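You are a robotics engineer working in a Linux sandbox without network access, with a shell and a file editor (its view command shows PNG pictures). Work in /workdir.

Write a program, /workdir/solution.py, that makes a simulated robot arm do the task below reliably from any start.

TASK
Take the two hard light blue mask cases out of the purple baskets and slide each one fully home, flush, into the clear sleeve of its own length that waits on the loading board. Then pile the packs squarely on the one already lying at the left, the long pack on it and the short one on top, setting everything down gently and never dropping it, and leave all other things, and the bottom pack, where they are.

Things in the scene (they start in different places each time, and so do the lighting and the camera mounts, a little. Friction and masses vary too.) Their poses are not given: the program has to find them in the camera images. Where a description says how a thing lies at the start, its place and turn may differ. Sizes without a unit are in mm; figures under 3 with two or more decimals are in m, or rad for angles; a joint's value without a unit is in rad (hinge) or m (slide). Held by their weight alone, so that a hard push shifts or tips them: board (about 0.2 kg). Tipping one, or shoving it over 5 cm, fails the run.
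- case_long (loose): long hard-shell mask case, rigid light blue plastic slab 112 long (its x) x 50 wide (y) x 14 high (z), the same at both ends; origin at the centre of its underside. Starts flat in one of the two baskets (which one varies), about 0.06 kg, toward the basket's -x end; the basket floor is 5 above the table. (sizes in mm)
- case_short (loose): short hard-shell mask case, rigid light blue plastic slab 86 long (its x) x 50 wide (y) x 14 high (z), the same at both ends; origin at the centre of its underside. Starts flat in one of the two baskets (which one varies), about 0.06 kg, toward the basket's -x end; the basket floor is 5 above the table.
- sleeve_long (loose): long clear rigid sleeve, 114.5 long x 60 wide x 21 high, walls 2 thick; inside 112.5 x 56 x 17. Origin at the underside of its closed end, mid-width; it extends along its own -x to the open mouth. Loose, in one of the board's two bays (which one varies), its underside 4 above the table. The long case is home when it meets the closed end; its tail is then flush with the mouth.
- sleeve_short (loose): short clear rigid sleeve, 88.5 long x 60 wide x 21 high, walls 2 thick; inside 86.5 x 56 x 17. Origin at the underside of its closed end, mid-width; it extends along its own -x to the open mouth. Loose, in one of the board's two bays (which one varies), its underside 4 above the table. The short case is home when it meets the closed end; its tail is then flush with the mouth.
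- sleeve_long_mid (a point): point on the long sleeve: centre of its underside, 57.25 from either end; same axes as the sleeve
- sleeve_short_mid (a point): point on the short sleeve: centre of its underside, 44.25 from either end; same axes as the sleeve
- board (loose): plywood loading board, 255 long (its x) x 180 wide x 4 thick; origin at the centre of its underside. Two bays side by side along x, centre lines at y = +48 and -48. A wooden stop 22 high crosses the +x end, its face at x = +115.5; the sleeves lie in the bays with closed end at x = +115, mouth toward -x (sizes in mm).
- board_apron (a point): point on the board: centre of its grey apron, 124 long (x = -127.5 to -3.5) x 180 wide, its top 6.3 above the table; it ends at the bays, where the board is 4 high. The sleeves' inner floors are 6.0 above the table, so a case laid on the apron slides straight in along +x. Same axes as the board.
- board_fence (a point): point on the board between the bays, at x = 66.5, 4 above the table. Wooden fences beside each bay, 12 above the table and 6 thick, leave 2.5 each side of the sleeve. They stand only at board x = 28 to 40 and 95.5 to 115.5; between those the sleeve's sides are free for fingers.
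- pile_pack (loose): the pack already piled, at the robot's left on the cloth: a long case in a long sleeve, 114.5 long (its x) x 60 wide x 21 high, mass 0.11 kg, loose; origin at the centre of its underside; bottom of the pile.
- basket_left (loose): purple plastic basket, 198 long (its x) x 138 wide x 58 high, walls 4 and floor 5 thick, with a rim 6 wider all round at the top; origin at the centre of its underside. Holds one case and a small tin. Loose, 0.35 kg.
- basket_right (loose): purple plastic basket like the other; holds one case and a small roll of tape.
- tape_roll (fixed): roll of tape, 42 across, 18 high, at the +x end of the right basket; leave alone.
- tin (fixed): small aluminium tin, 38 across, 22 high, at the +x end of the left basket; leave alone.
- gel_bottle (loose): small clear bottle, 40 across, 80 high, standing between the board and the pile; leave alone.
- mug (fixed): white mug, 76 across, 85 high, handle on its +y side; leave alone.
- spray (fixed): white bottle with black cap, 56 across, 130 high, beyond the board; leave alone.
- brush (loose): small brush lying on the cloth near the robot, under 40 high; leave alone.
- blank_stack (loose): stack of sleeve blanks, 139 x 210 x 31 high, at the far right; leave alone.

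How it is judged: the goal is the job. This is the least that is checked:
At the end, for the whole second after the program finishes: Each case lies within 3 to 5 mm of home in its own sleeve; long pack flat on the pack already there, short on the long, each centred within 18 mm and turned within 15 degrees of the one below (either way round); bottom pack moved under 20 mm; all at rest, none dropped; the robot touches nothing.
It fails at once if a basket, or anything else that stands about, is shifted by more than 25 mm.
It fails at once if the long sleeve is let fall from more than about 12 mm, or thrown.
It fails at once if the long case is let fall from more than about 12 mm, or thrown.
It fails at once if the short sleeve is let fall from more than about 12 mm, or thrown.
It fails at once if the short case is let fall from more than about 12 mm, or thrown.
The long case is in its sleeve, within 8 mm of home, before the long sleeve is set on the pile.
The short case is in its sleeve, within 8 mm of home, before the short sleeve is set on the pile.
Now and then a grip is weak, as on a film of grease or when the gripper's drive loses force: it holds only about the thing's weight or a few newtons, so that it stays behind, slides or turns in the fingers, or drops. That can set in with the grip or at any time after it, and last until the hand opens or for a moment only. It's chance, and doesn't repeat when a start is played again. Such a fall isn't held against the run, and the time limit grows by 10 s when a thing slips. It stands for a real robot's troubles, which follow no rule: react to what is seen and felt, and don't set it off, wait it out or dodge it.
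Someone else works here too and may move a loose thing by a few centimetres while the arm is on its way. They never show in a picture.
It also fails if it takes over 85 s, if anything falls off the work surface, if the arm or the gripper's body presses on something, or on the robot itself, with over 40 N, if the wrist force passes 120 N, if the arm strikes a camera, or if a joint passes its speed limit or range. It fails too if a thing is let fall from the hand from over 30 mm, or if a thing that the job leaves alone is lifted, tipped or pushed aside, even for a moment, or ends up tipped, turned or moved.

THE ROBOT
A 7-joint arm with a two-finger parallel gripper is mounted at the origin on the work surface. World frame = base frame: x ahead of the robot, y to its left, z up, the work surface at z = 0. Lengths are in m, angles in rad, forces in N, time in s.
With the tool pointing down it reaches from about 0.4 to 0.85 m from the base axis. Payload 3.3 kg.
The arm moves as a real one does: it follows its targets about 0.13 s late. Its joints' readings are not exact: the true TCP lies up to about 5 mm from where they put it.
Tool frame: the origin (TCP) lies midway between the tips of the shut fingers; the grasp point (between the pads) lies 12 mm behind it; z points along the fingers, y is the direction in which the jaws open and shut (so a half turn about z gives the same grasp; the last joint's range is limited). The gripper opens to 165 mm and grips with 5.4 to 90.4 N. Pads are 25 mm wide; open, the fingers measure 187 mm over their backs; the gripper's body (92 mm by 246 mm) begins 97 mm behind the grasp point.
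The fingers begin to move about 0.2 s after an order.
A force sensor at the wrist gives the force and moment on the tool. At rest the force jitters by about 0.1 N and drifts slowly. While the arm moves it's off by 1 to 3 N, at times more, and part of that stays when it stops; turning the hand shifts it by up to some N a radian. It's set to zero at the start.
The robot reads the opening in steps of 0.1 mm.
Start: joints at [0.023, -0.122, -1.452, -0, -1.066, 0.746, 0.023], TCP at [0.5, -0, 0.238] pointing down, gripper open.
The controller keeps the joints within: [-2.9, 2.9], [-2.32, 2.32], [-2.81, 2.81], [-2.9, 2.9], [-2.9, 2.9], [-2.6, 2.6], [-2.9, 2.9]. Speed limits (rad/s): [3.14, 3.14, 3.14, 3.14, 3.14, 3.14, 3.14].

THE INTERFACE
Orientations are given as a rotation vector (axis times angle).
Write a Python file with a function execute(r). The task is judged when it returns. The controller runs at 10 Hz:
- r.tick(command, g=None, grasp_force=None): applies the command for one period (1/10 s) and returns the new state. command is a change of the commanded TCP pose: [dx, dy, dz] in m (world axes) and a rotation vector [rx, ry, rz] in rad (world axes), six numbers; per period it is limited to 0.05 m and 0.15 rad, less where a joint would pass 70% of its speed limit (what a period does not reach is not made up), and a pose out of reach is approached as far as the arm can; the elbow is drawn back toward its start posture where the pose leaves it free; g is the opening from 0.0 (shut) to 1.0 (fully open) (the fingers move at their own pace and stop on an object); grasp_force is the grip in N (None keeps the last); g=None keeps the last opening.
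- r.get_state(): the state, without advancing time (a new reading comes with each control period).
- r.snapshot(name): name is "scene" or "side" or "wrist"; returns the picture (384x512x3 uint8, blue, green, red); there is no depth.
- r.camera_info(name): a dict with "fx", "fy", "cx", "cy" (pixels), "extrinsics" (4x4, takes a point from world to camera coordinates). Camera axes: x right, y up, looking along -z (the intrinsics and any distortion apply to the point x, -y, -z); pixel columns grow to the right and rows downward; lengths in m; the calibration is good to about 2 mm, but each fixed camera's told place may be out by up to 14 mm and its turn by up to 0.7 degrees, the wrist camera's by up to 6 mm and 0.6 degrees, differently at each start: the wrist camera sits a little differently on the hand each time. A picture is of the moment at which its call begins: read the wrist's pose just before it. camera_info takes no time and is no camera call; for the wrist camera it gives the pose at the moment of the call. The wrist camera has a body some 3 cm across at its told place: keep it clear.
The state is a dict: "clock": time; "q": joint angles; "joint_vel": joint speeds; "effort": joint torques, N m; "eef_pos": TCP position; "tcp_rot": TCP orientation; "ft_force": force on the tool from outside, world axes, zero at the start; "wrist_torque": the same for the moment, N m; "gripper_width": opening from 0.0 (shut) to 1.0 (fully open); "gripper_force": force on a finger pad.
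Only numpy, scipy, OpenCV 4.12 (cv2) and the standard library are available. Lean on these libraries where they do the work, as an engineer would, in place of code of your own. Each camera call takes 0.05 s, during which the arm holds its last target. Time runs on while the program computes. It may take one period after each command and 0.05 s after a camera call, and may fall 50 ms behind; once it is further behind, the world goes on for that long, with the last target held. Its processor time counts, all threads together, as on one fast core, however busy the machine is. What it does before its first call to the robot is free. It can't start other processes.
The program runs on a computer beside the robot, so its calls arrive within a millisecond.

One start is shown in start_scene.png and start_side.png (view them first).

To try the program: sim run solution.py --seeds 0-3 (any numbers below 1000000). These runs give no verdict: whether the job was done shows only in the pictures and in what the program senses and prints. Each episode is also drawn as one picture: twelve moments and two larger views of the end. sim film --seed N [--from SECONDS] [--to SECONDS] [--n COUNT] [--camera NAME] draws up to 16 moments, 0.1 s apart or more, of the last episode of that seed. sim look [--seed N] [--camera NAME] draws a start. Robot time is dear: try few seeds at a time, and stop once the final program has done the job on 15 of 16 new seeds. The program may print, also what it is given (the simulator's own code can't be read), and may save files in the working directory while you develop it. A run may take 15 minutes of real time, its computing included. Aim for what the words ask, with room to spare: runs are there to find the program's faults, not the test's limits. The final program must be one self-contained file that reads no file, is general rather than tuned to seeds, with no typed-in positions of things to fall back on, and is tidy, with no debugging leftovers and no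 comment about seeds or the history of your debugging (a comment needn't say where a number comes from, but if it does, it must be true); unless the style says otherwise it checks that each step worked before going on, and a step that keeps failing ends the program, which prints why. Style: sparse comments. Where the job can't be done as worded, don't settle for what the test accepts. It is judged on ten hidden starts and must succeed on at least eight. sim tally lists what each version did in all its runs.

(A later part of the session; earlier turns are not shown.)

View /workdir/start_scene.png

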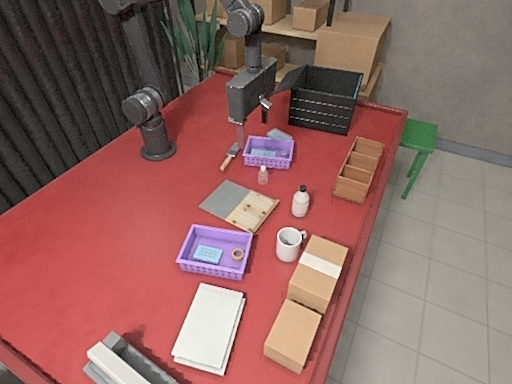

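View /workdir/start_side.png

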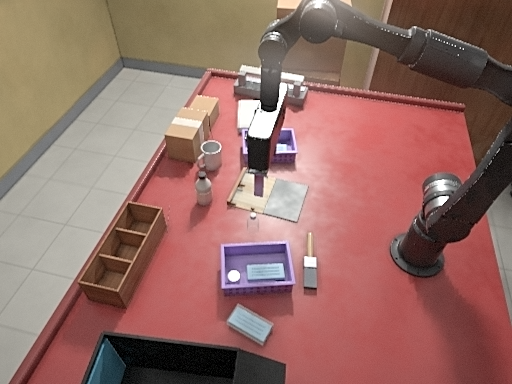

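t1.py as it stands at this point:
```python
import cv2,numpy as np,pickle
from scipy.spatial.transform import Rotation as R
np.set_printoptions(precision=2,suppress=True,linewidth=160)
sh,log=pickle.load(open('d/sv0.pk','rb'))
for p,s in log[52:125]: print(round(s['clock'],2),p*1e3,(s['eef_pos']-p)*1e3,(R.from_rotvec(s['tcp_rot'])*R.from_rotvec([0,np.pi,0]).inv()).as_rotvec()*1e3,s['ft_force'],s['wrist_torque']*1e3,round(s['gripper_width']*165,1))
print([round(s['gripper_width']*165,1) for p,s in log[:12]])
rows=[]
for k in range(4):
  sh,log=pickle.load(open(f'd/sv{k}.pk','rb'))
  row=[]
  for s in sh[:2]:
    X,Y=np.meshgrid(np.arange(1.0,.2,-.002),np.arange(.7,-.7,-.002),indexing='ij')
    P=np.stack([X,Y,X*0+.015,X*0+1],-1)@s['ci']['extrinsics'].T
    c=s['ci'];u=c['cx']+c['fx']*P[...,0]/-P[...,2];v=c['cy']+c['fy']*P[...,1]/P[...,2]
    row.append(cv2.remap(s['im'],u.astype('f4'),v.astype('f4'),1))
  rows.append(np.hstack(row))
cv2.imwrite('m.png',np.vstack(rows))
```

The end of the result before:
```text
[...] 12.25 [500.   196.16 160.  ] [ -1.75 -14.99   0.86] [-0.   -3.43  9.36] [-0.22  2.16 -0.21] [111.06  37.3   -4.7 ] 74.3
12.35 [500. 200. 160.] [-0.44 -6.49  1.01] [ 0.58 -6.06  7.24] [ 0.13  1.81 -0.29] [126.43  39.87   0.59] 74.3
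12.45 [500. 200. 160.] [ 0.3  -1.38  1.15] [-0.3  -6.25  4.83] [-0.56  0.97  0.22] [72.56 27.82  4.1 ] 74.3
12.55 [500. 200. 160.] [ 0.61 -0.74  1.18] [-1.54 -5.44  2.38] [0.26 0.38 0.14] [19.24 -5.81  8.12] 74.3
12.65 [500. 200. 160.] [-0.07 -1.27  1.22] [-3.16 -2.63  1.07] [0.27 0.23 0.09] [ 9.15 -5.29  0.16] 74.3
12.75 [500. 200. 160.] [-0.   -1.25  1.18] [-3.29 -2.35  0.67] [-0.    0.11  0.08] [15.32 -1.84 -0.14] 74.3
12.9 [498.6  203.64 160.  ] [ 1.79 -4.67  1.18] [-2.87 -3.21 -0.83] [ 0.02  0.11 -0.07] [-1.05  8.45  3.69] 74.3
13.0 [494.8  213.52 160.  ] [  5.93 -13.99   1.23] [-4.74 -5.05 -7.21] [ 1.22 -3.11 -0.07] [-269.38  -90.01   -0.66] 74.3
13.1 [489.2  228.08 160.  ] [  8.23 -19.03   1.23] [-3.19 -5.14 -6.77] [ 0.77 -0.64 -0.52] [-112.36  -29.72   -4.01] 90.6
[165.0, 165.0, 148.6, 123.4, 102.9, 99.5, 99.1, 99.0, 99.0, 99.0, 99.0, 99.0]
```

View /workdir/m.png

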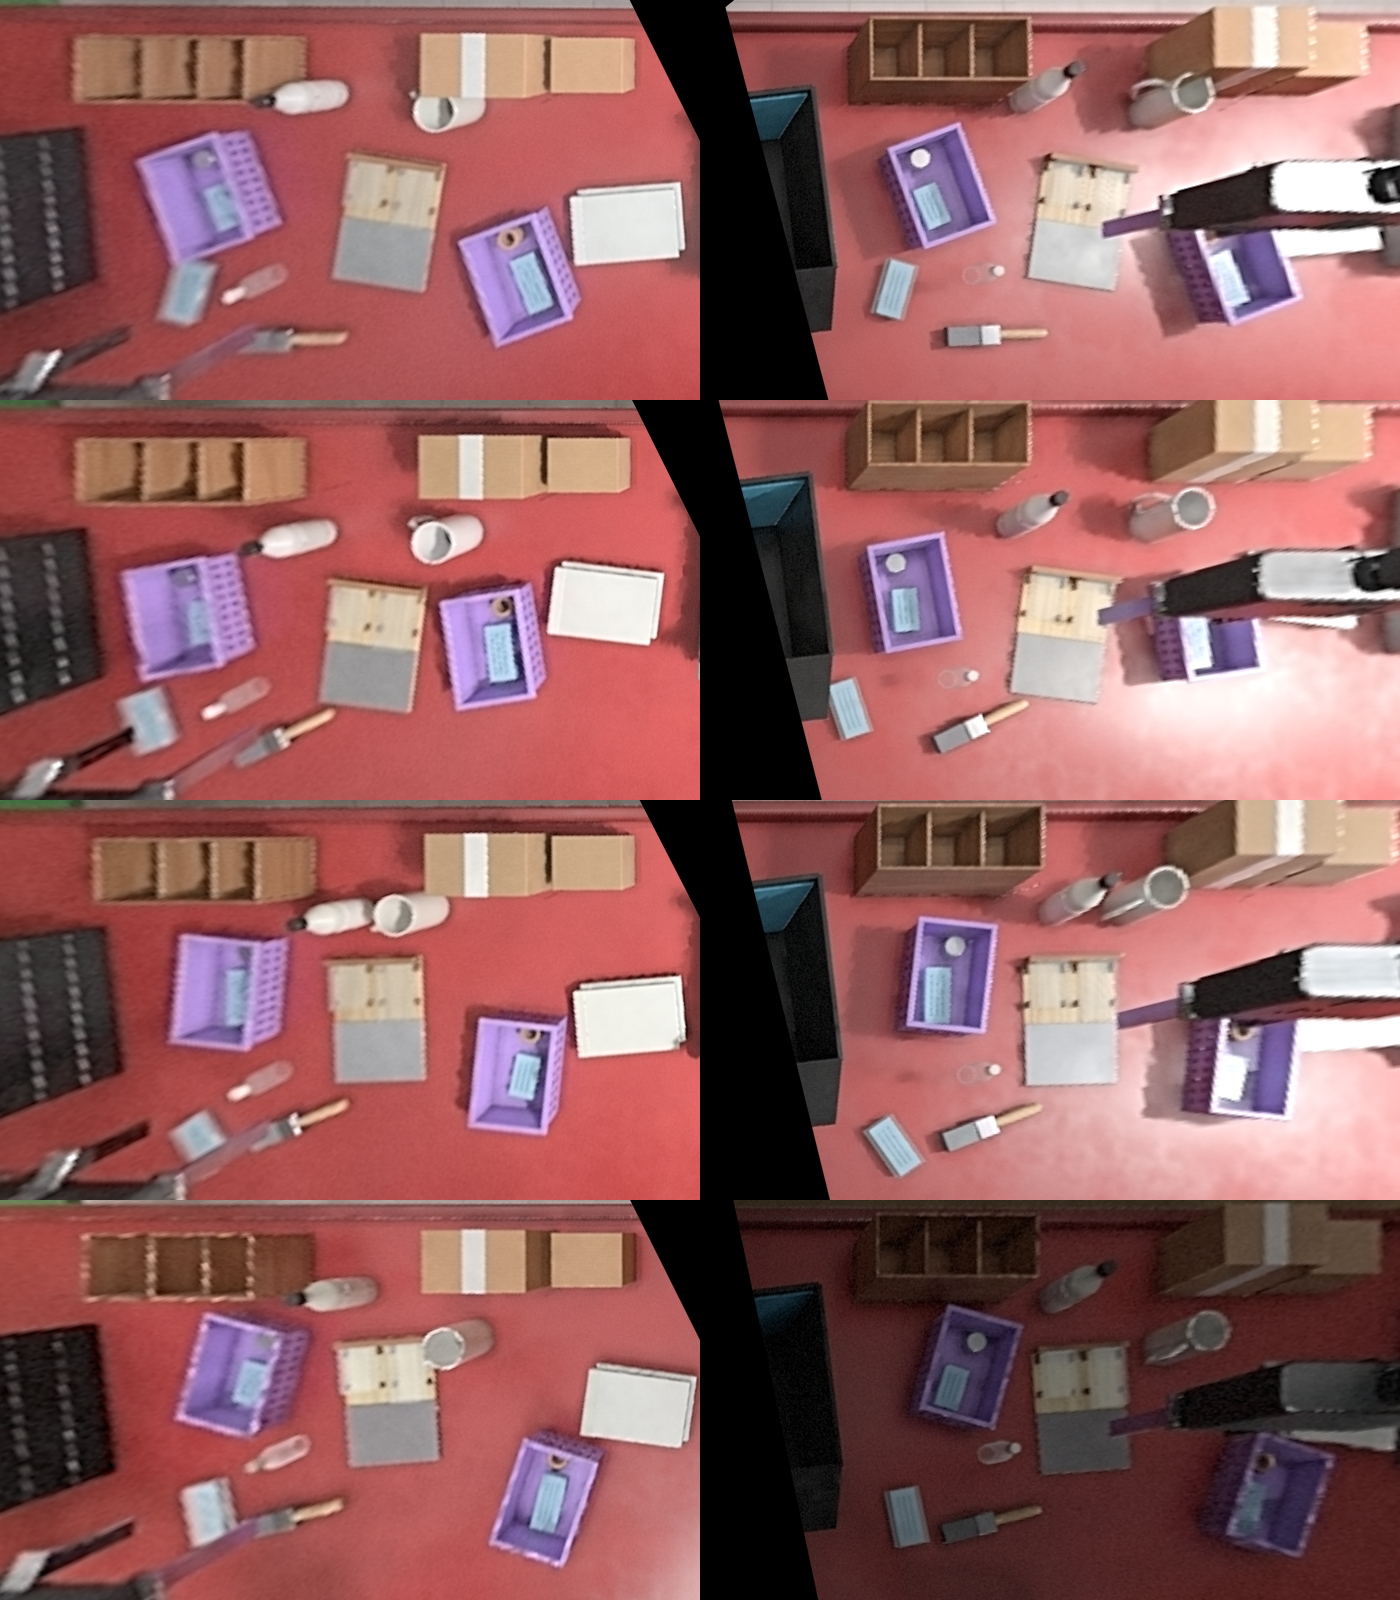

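```bash
cd /workdir; cat > vis.py <<'E'
"""Load two mask cases into their sleeves and pile the packs on the one already lying there."""
from collections import namedtuple

import cv2
import numpy as np
from scipy.ndimage import gaussian_filter1d
from scipy.optimize import least_squares
from scipy.spatial.transform import Rotation

Kind = namedtuple("Kind", "name length sleeve")
LONG = Kind("long", 0.112, 0.1145)
SHORT = Kind("short", 0.086, 0.0885)
CASE_W, CASE_H = 0.050, 0.014
SLEEVE_W, SLEEVE_H, SLEEVE_WALL = 0.060, 0.021, 0.002
BOARD_HALF_L, BOARD_HALF_W, BOARD_TOP = 0.1275, 0.090, 0.004
APRON_END, APRON_TOP = -0.0035, 0.0063
BAY_Y, BAY_END = 0.048, 0.115
BASKET_FLOOR = 0.005


class StepFailed(Exception):
    pass


# Poses are arrays [x, y, z, yaw].

def place(pose, points):
    """Points given in the frame of a pose, in world coordinates."""
    c, s = np.cos(pose[3]), np.sin(pose[3])
    return np.asarray(points) @ np.array([[c, s, 0], [-s, c, 0], [0, 0, 1]]) + pose[:3]


def shifted(pose, x=0.0, y=0.0, z=0.0, yaw=0.0):
    return np.r_[place(pose, [x, y, z]), pose[3] + yaw]


def at_height(pose, z):
    return np.r_[pose[:2], z, pose[3]]


def relative(frame, pose):
    return np.r_[place(np.r_[0, 0, 0, -frame[3]], pose[:3] - frame[:3]), pose[3] - frame[3]]


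def nearest_half_turn(yaw, reference):
    return reference + (yaw - reference + np.pi / 2) % np.pi - np.pi / 2


def distance(a, b):
    return np.hypot(*(a[:2] - b[:2]))


# ---------------------------------------------------------------- pictures

class View:
    """One picture as colour ratios, which shadows hardly change, with its camera model."""

    def __init__(self, image, info, mount=np.zeros(6), free=None):
        self.image = image
        self.focal = np.array([info["fx"], info["fy"]])
        self.centre = np.array([info["cx"], info["cy"]])
        self.told = np.linalg.inv(info["extrinsics"])
        self.mount = mount
        self.free = np.ones(image.shape[:2], np.uint8) if free is None else free
        b, g, r = cv2.split(cv2.GaussianBlur(image.astype(np.float32), (0, 0), 0.7) + 4)
        self.cool = (g - r) / (g + r)
        self.warm = (r - b) / (r + b)
        self.yellow = (g - b) / (g + b)

    def camera(self, mount=None):
        mount = self.mount if mount is None else mount
        axes = self.told[:3, :3]
        return axes @ Rotation.from_rotvec(mount[3:]).as_matrix(), self.told[:3, 3] + axes @ mount[:3]

    def project(self, points, mount=None):
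        axes, origin = self.camera(mount)
        p = (points - origin) @ axes
        return self.centre + self.focal * p[..., :2] * [-1, 1] / p[..., 2:]

    def on_plane(self, pixels, z):
        axes, origin = self.camera()
        rays = np.c_[(pixels - self.centre) / self.focal * [1, -1], -np.ones(len(pixels))] @ axes.T
        return origin + rays * (z - origin[2]) / rays[:, 2:]

    @staticmethod
    def sample(layer, pixels):
        return cv2.remap(layer, pixels.astype(np.float32), None, cv2.INTER_LINEAR)

    def blue(self):
        return (self.cool > 0.025) & (self.yellow < -0.015) & (self.free > 0)

    def purple(self):
        return (self.cool < -0.05) & (self.warm < -0.04) & (self.free > 0)

    def blobs(self, mask, z, min_area):
        """Each blob's bounding rectangle on the plane z: pose, length, width, and whether it is all in view."""
        mask = cv2.morphologyEx(mask.astype(np.uint8), cv2.MORPH_OPEN, np.ones((3, 3), np.uint8))
        inner = cv2.erode(self.free, np.ones((5, 5), np.uint8), borderValue=0)
        found = []
        for contour in cv2.findContours(mask, cv2.RETR_EXTERNAL, cv2.CHAIN_APPROX_NONE)[0]:
            pixels = contour[:, 0]
            outline = self.on_plane(pixels, z)[:, :2].astype(np.float32)
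            if cv2.contourArea(outline) < min_area:
                continue
            centre, (a, b), angle = cv2.minAreaRect(outline)
            yaw = nearest_half_turn(np.radians(angle + 90 * (b > a)), 0.0)
            whole = inner[pixels[:, 1], pixels[:, 0]].all()
            found.append(Blob(np.r_[centre, z, yaw], max(a, b), min(a, b), whole))
        return found


Blob = namedtuple("Blob", "pose length width whole")


def hand_mask(image):
    """The part of a wrist picture that the hand leaves free, from the bracket's upper two screw holes."""
    grey = cv2.cvtColor(image, cv2.COLOR_BGR2GRAY).astype(np.float32)
    dark = 1 - cv2.GaussianBlur(grey, (0, 0), 2.5) / (cv2.GaussianBlur(grey, (0, 0), 8) + 10)
    pairs = np.array([np.minimum(dark[125:220, 205:310], dark[125:220, 205 + gap:310 + gap])
                      for gap in range(74, 100)])
    gap, row, col = np.add(np.unravel_index(pairs.argmax(), pairs.shape), (74, 125, 205))
    free = np.ones(grey.shape, np.uint8)
    free[int(row - 0.38 * gap):, int(col - 0.40 * gap):int(col + 1.45 * gap)] = 0
    free[212:] = 0
    return free


# An edge runs from start to end in its object's frame; the layer is higher on its left if sign is 1.
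Edge = namedtuple("Edge", "start end layer sign contrast")


def box_edges(view, pose, length, width, height, layer, sign, contrast):
    """The outline of a box as the view sees it: its front, left, rear and right edge."""
    eye = relative(pose, np.r_[view.camera()[1], 0])
    x, y = length / 2, width / 2
    sides = [((x, -y), (x, y), eye[0] > x), ((x, y), (-x, y), eye[1] > y),
             ((-x, y), (-x, -y), eye[0] < -x), ((-x, -y), (x, -y), eye[1] < -y)]
    return [Edge((*a, 0 if faces_us else height), (*b, 0 if faces_us else height), layer, sign, contrast)
            for a, b, faces_us in sides]


def board_edges():
    x, y = BOARD_HALF_L, BOARD_HALF_W
    edges = [Edge((APRON_END, -y, APRON_TOP), (APRON_END, y, APRON_TOP), "warm", -1, 0.03),
             Edge((-x, y, APRON_TOP), (-x, -y, APRON_TOP), "cool", 1, 0.05)]
    for a, b, z in ((-x, APRON_END, APRON_TOP), (APRON_END, 0.026, BOARD_TOP), (0.043, 0.092, BOARD_TOP)):
        edges += [Edge((a, -y, z), (b, -y, z), "cool", 1, 0.05), Edge((b, y, z), (a, y, z), "cool", 1, 0.05)]
    return edges


Matches = namedtuple("Matches", "points pixels normals edge sought")


def match_edges(view, pose, edges, reach):
    """Search across the projected edges, up to reach pixels, for the steps of colour that belong to them."""
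    offsets = np.arange(-reach - 1.5, reach + 1.6, 0.5)
    rows, sought = [], 0
    for index, edge in enumerate(edges):
        start, end = np.array(edge.start), np.array(edge.end)
        count = max(int(np.linalg.norm(end - start) / 0.003), 3)
        points = np.linspace(start, end, count + 2)[1:-1]
        pixels = view.project(place(pose, points))
        along = pixels[-1] - pixels[0]
        normal = np.array([along[1], -along[0]]) / np.linalg.norm(along)
        scan = pixels[:, None] + offsets[:, None] * normal
        visible = view.sample(view.free, scan).all(axis=1)
        profile = edge.sign * view.sample(getattr(view, edge.layer), scan)
        slope = 2 * gaussian_filter1d(profile, 1.2, axis=1, order=1, mode="nearest")
        sought += visible.sum()
        for i in np.flatnonzero(visible):
            k = slope[i].argmax()
            if 1 < k < len(offsets) - 2 and slope[i, k] > edge.contrast / 2:
                a, b, c = slope[i, k - 1:k + 2]
                step = offsets[k] + 0.25 * (a - c) / (a - 2 * b + c - 1e-9)
                rows.append(np.r_[points[i], pixels[i] + step * normal, normal, index])
    rows = np.reshape(rows, (-1, 8))
    return Matches(rows[:, :3], rows[:, 3:5], rows[:, 5:7], rows[:, 7], sought)


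def edge_errors(view, pose, matches, mount=None):
    return np.sum((view.project(place(pose, matches.points), mount) - matches.pixels) * matches.normals, axis=1)


Fit = namedtuple("Fit", "pose support counts")


def fit_edges(view, guess, edges, spread, reaches=(8, 3)):
    """Refine a pose, loosely held to the guess by spread. Support is the share of the edges that was found."""
    pose = guess
    for reach in reaches:
        matches = match_edges(view, pose, edges, reach)
        if len(matches.points) < 8:
            return Fit(guess, 0.0, np.zeros(len(edges)))
        pose = guess + spread * least_squares(
            lambda u: np.r_[edge_errors(view, guess + spread * u, matches), u],
            (pose - guess) / spread, loss="soft_l1", f_scale=0.5, max_nfev=15).x
    good = abs(edge_errors(view, pose, matches)) < 1.2
    return Fit(pose, good.sum() / matches.sought, np.bincount(matches.edge[good].astype(int), minlength=len(edges)))


def search_board(view, around, radius, yaws):
    """Rough board pose: the best match of grey apron, wooden bays and cloth all round in a top view."""
    cell, half = 0.004, 42
    steps = np.arange(-round(radius / cell) - half, round(radius / cell) + half + 1) * cell
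    x, y = np.meshgrid(around[0] + steps, around[1] + steps)
    pixels = view.project(np.dstack([x, y, np.full_like(x, around[2] + APRON_TOP)]))
    seen = view.sample(view.free, pixels).astype(np.float32)
    cloth = np.clip((-view.sample(view.cool, pixels) - 0.10) / 0.08, 0, 1)
    wood = np.clip((view.sample(view.yellow, pixels) - 0.015) / 0.03, 0, 1) * (1 - cloth)
    classes = cv2.merge([cloth * seen, wood * seen, (1 - cloth - wood) * seen])
    tx, ty = np.meshgrid(*[np.arange(-half, half + 1) * cell] * 2)
    best = (-np.inf, None)
    for yaw in yaws:
        u, v = tx * np.cos(yaw) + ty * np.sin(yaw), ty * np.cos(yaw) - tx * np.sin(yaw)
        inside = (abs(u) < BOARD_HALF_L) & (abs(v) < BOARD_HALF_W)
        ring = (abs(u) < BOARD_HALF_L + 0.016) & (abs(v) < BOARD_HALF_W + 0.016) & ~inside
        wanted = np.dstack([ring, inside & (u > APRON_END), inside & (u <= APRON_END)])
        template = (2.0 * wanted - 1) * (inside | ring)[..., None]
        _, score, _, (col, row) = cv2.minMaxLoc(cv2.matchTemplate(classes, template.astype(np.float32), cv2.TM_CCORR))
        if score > best[0]:
            best = (score, np.array([x[0, col + half], y[row + half, 0], around[2], yaw]))
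    return best[1]


def locate_board(view, guess):
    spread = np.array([0.02, 0.02, 0.001, 0.1])
    for attempt in range(2):
        fit = fit_edges(view, guess, board_edges(), spread, (12, 5, 3) if attempt else (6, 3))
        if fit.support > 0.55 and fit.counts[0] >= 8 and fit.counts[2:].sum() >= 10:
            return fit.pose
        guess = search_board(view, guess, 0.07, guess[3] + np.radians(np.arange(-24, 25, 4)))
    raise StepFailed("the board is not in view")


def calibrate_mount(views, boards):
    """The wrist camera's offset from its told pose that makes all views agree on one board."""
    spread = np.r_[[0.004, 0.004, 0.001], [0.007] * 3, 0.02, 0.02, 0.01, 0.05]
    start = np.r_[np.zeros(6), np.mean(boards, axis=0)]
    matches = [match_edges(view, board, board_edges(), 3) for view, board in zip(views, boards)]

    def errors(u):
        x = start + spread * u
        return np.concatenate([edge_errors(v, x[6:], m, x[:6]) for v, m in zip(views, matches)] + [2 * u])

    result = least_squares(errors, least_squares(errors, np.zeros(10)).x, loss="soft_l1", f_scale=0.5)
    x = start + spread * result.x
    return x[:6], x[6:], np.median(abs(result.fun))


def fit_case(view, guess, kind, z_spread=0.0003, reaches=(8, 3)):
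    edges = box_edges(view, guess, kind.length, CASE_W, CASE_H, "cool", 1, 0.025)
    return fit_edges(view, guess, edges, np.array([0.02, 0.02, z_spread, 0.2]), reaches)


def sleeve_pose(board, bay, kind):
    return shifted(board, BAY_END - kind.sleeve / 2, bay, BOARD_TOP)


def fit_sleeve(view, guess, kind):
    edges = box_edges(view, guess, kind.sleeve, SLEEVE_W, SLEEVE_H, "warm", -1, 0.015)[1:]
    return fit_edges(view, guess, edges, np.array([0.001, 0.002, 0.0003, 0.01]), (6, 3))


def find_long_bay(view, board):
    """The long sleeve pales the wood in front of the short one's mouth."""
    x, y = np.meshgrid(np.linspace(0.007, 0.019, 7), np.linspace(-0.018, 0.018, 15))
    warmth = {}
    for bay in (BAY_Y, -BAY_Y):
        pixels = view.project(place(board, np.dstack([x, y + bay, np.full_like(x, 0.012)])))
        seen = view.sample(view.free, pixels) > 0
        if seen.mean() < 0.3:
            return None
        warmth[bay] = np.median(view.sample(view.warm, pixels)[seen])
    return min(warmth, key=warmth.get) if abs(warmth[BAY_Y] - warmth[-BAY_Y]) > 0.02 else None
E
cat > t2.py <<'E'
from vis import *
import pickle,time
np.set_printoptions(precision=4,suppress=True,linewidth=160)
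rows=[]
for k in range(4):
  sh,log=pickle.load(open(f'd/sv{k}.pk','rb'))
  t=time.time()
  sc=View(sh[0]['im'],sh[0]['ci']); sd=View(sh[1]['im'],sh[1]['ci'])
  b=search_board(sc,np.array([.6,0,0,0]),.25,np.radians(np.arange(-48,49,6))); print('\ncoarse',b,time.time()-t)
  for v in (sc,sd):
    for bl in v.blobs(v.blue(),.019,8e-4): print(' blue',bl)
    for bl in v.blobs(v.purple(),.04,8e-3): print(' purple',bl)
  w=[s for s in sh if s['n']=='wrist']; free=hand_mask(w[0]['im'])
  V=[View(s['im'],s['ci'],free=free) for s in w]
  B=[];U=[]
  for v in V[:6]:
    try: t=time.time();b=locate_board(v,b);print(b,time.time()-t,find_long_bay(v,b));B.append(b);U.append(v)
    except StepFailed as e: print(e)
  t=time.time();m,b,res=calibrate_mount(U,B);print('mount',m*1e3,b,res,time.time()-t)
  m2,_,res=calibrate_mount(U[:1]+U[2:4],B[:1]+B[2:4]);print('mount',m2*1e3,res)
  for v in V: v.mount=m
  for v in U:
    print(' ',relative(b,locate_board(v,b))*1e3,end='')
    lb=find_long_bay(U[0],b) or -BAY_Y
    for bay,kind in((lb,LONG),(-lb,SHORT)):
      g=sleeve_pose(b,bay,kind);f=fit_sleeve(v,g,kind);print(relative(g,f.pose).round(4)*1e3,round(f.support,2),f.counts,end='')
    print()
  for v in V:
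    for bl in v.blobs(v.blue(),b[2]+.019,8e-4):
      if bl.whole:
        kind=LONG if bl.length/bl.width>1.95 else SHORT
        print(bl,fit_case(v,at_height(bl.pose,b[2]+.005),kind,.02))
  rows.append(np.hstack([v.image//2+v.image//2*v.free[...,None]+v.blue()[...,None].astype('u1')*np.uint8([0,50,0]) for v in (V[0],V[2],V[8],sd)]))
cv2.imwrite('m.png',np.vstack(rows))
E
python3 t2.py
```

View /workdir/m.png

```text

coarse [ 0.552  -0.068   0.     -0.1047] 0.15230107307434082
 blue Blob(pose=array([ 0.4368, -0.3667,  0.019 ,  0.381 ]), length=0.11164502054452896, width=0.0510307215154171, whole=np.True_)
 blue Blob(pose=array([0.5892, 0.2541, 0.019 , 0.462 ]), length=0.06543958187103271, width=0.030065573751926422, whole=np.True_)
 blue Blob(pose=array([ 0.4215,  0.3197,  0.019 , -0.3519]), length=0.09530574083328247, width=0.03860323131084442, whole=np.True_)
 blue Blob(pose=array([ 0.6579,  1.1163,  0.019 , -1.446 ]), length=0.30593207478523254, width=0.027825653553009033, whole=np.True_)
 purple Blob(pose=array([ 0.4605, -0.3562,  0.04  ,  0.3459]), length=0.20950518548488617, width=0.17490969598293304, whole=np.True_)
 purple Blob(pose=array([0.6188, 0.2505, 0.04  , 0.342 ]), length=0.21064655482769012, width=0.1962459534406662, whole=np.True_)
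 blue Blob(pose=array([ 0.766 ,  0.537 ,  0.019 , -1.4332]), length=0.1192951500415802, width=0.09764566272497177, whole=np.False_)
 blue Blob(pose=array([ 0.4217,  0.3144,  0.019 , -0.2883]), length=0.10203144699335098, width=0.04476568475365639, whole=np.True_)
 blue Blob(pose=array([0.5873, 0.2418, 0.019 , 0.3447]), length=0.08105603605508804, width=0.04901893436908722, whole=np.True_)
 purple Blob(pose=array([0.6211, 0.2365, 0.04  , 0.3499]), length=0.1991451233625412, width=0.14516380429267883, whole=np.True_)
 purple Blob(pose=array([ 0.4536, -0.3752,  0.04  ,  0.275 ]), length=0.1544477939605713, width=0.11552100628614426, whole=np.True_)
[ 0.5559 -0.0795 -0.0005 -0.1449] 0.04371047019958496 -0.048
[ 0.5564 -0.0804 -0.0019 -0.1443] 0.025202035903930664 -0.048
the board is not in view
[ 0.5572 -0.0777 -0.0018 -0.1437] 0.02431178092956543 -0.048
the board is not in view
[ 0.5536 -0.0805 -0.0018 -0.1395] 0.020697832107543945 None
mount [-0.7268  1.9848  0.0452  4.5411 -1.3397 -7.5625] [ 0.5593 -0.0806 -0.0021 -0.1509] 0.16072317967634886 0.0473179817199707
mount [ 1.6279  4.1183  0.0302 -1.5186  2.5737 -5.3957] 0.20169428341043
  [-0.2059  0.6011  1.3775 -1.8687][ 0.5 13.1 39.4  0.5] 0.72 [17 18 32][ 1.2 -0.2 -0.1  0.7] 0.92 [23 20 24]
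  [ 0.1195  0.0293  0.1814 -1.3588][ 0.6 10.8 25.6 -4.3] 0.79 [17 18 34][ 1.1 -0.9 -0.2  0.9] 0.84 [21 20 13]
  [0.0178 0.0371 0.232  0.0217][ 0.9 -2.5  0.  -0.5] 0.83 [15 20  0][ 1.  -0.3  0.1  5.3] 0.72 [25 20  3]
  [-0.2805 -0.4053 -0.0084  6.1201][-0.3  2.   0.   2.1] 0.62 [ 0  0 33][0. 0. 0. 0.] 0.0 [0. 0. 0.]
Blob(pose=array([0.5916, 0.2259, 0.0169, 0.396 ]), length=0.08550050854682922, width=0.04929850623011589, whole=np.True_) Fit(pose=array([0.5915, 0.2257, 0.0062, 0.3938]), support=np.float64(1.0), counts=array([16, 28, 14, 28]))
Traceback (most recent call last):
  File "/workdir/t2.py", line 33, in <module>
    rows.append(np.hstack([v.image//2+v.image//2*v.free[...,None]+v.blue()[...,None].astype('u1')*np.uint8([0,50,0]) for v in (V[0],V[2],V[8],sd)]))
                                                                                                                                         ~^^^
IndexError: list index out of range
```

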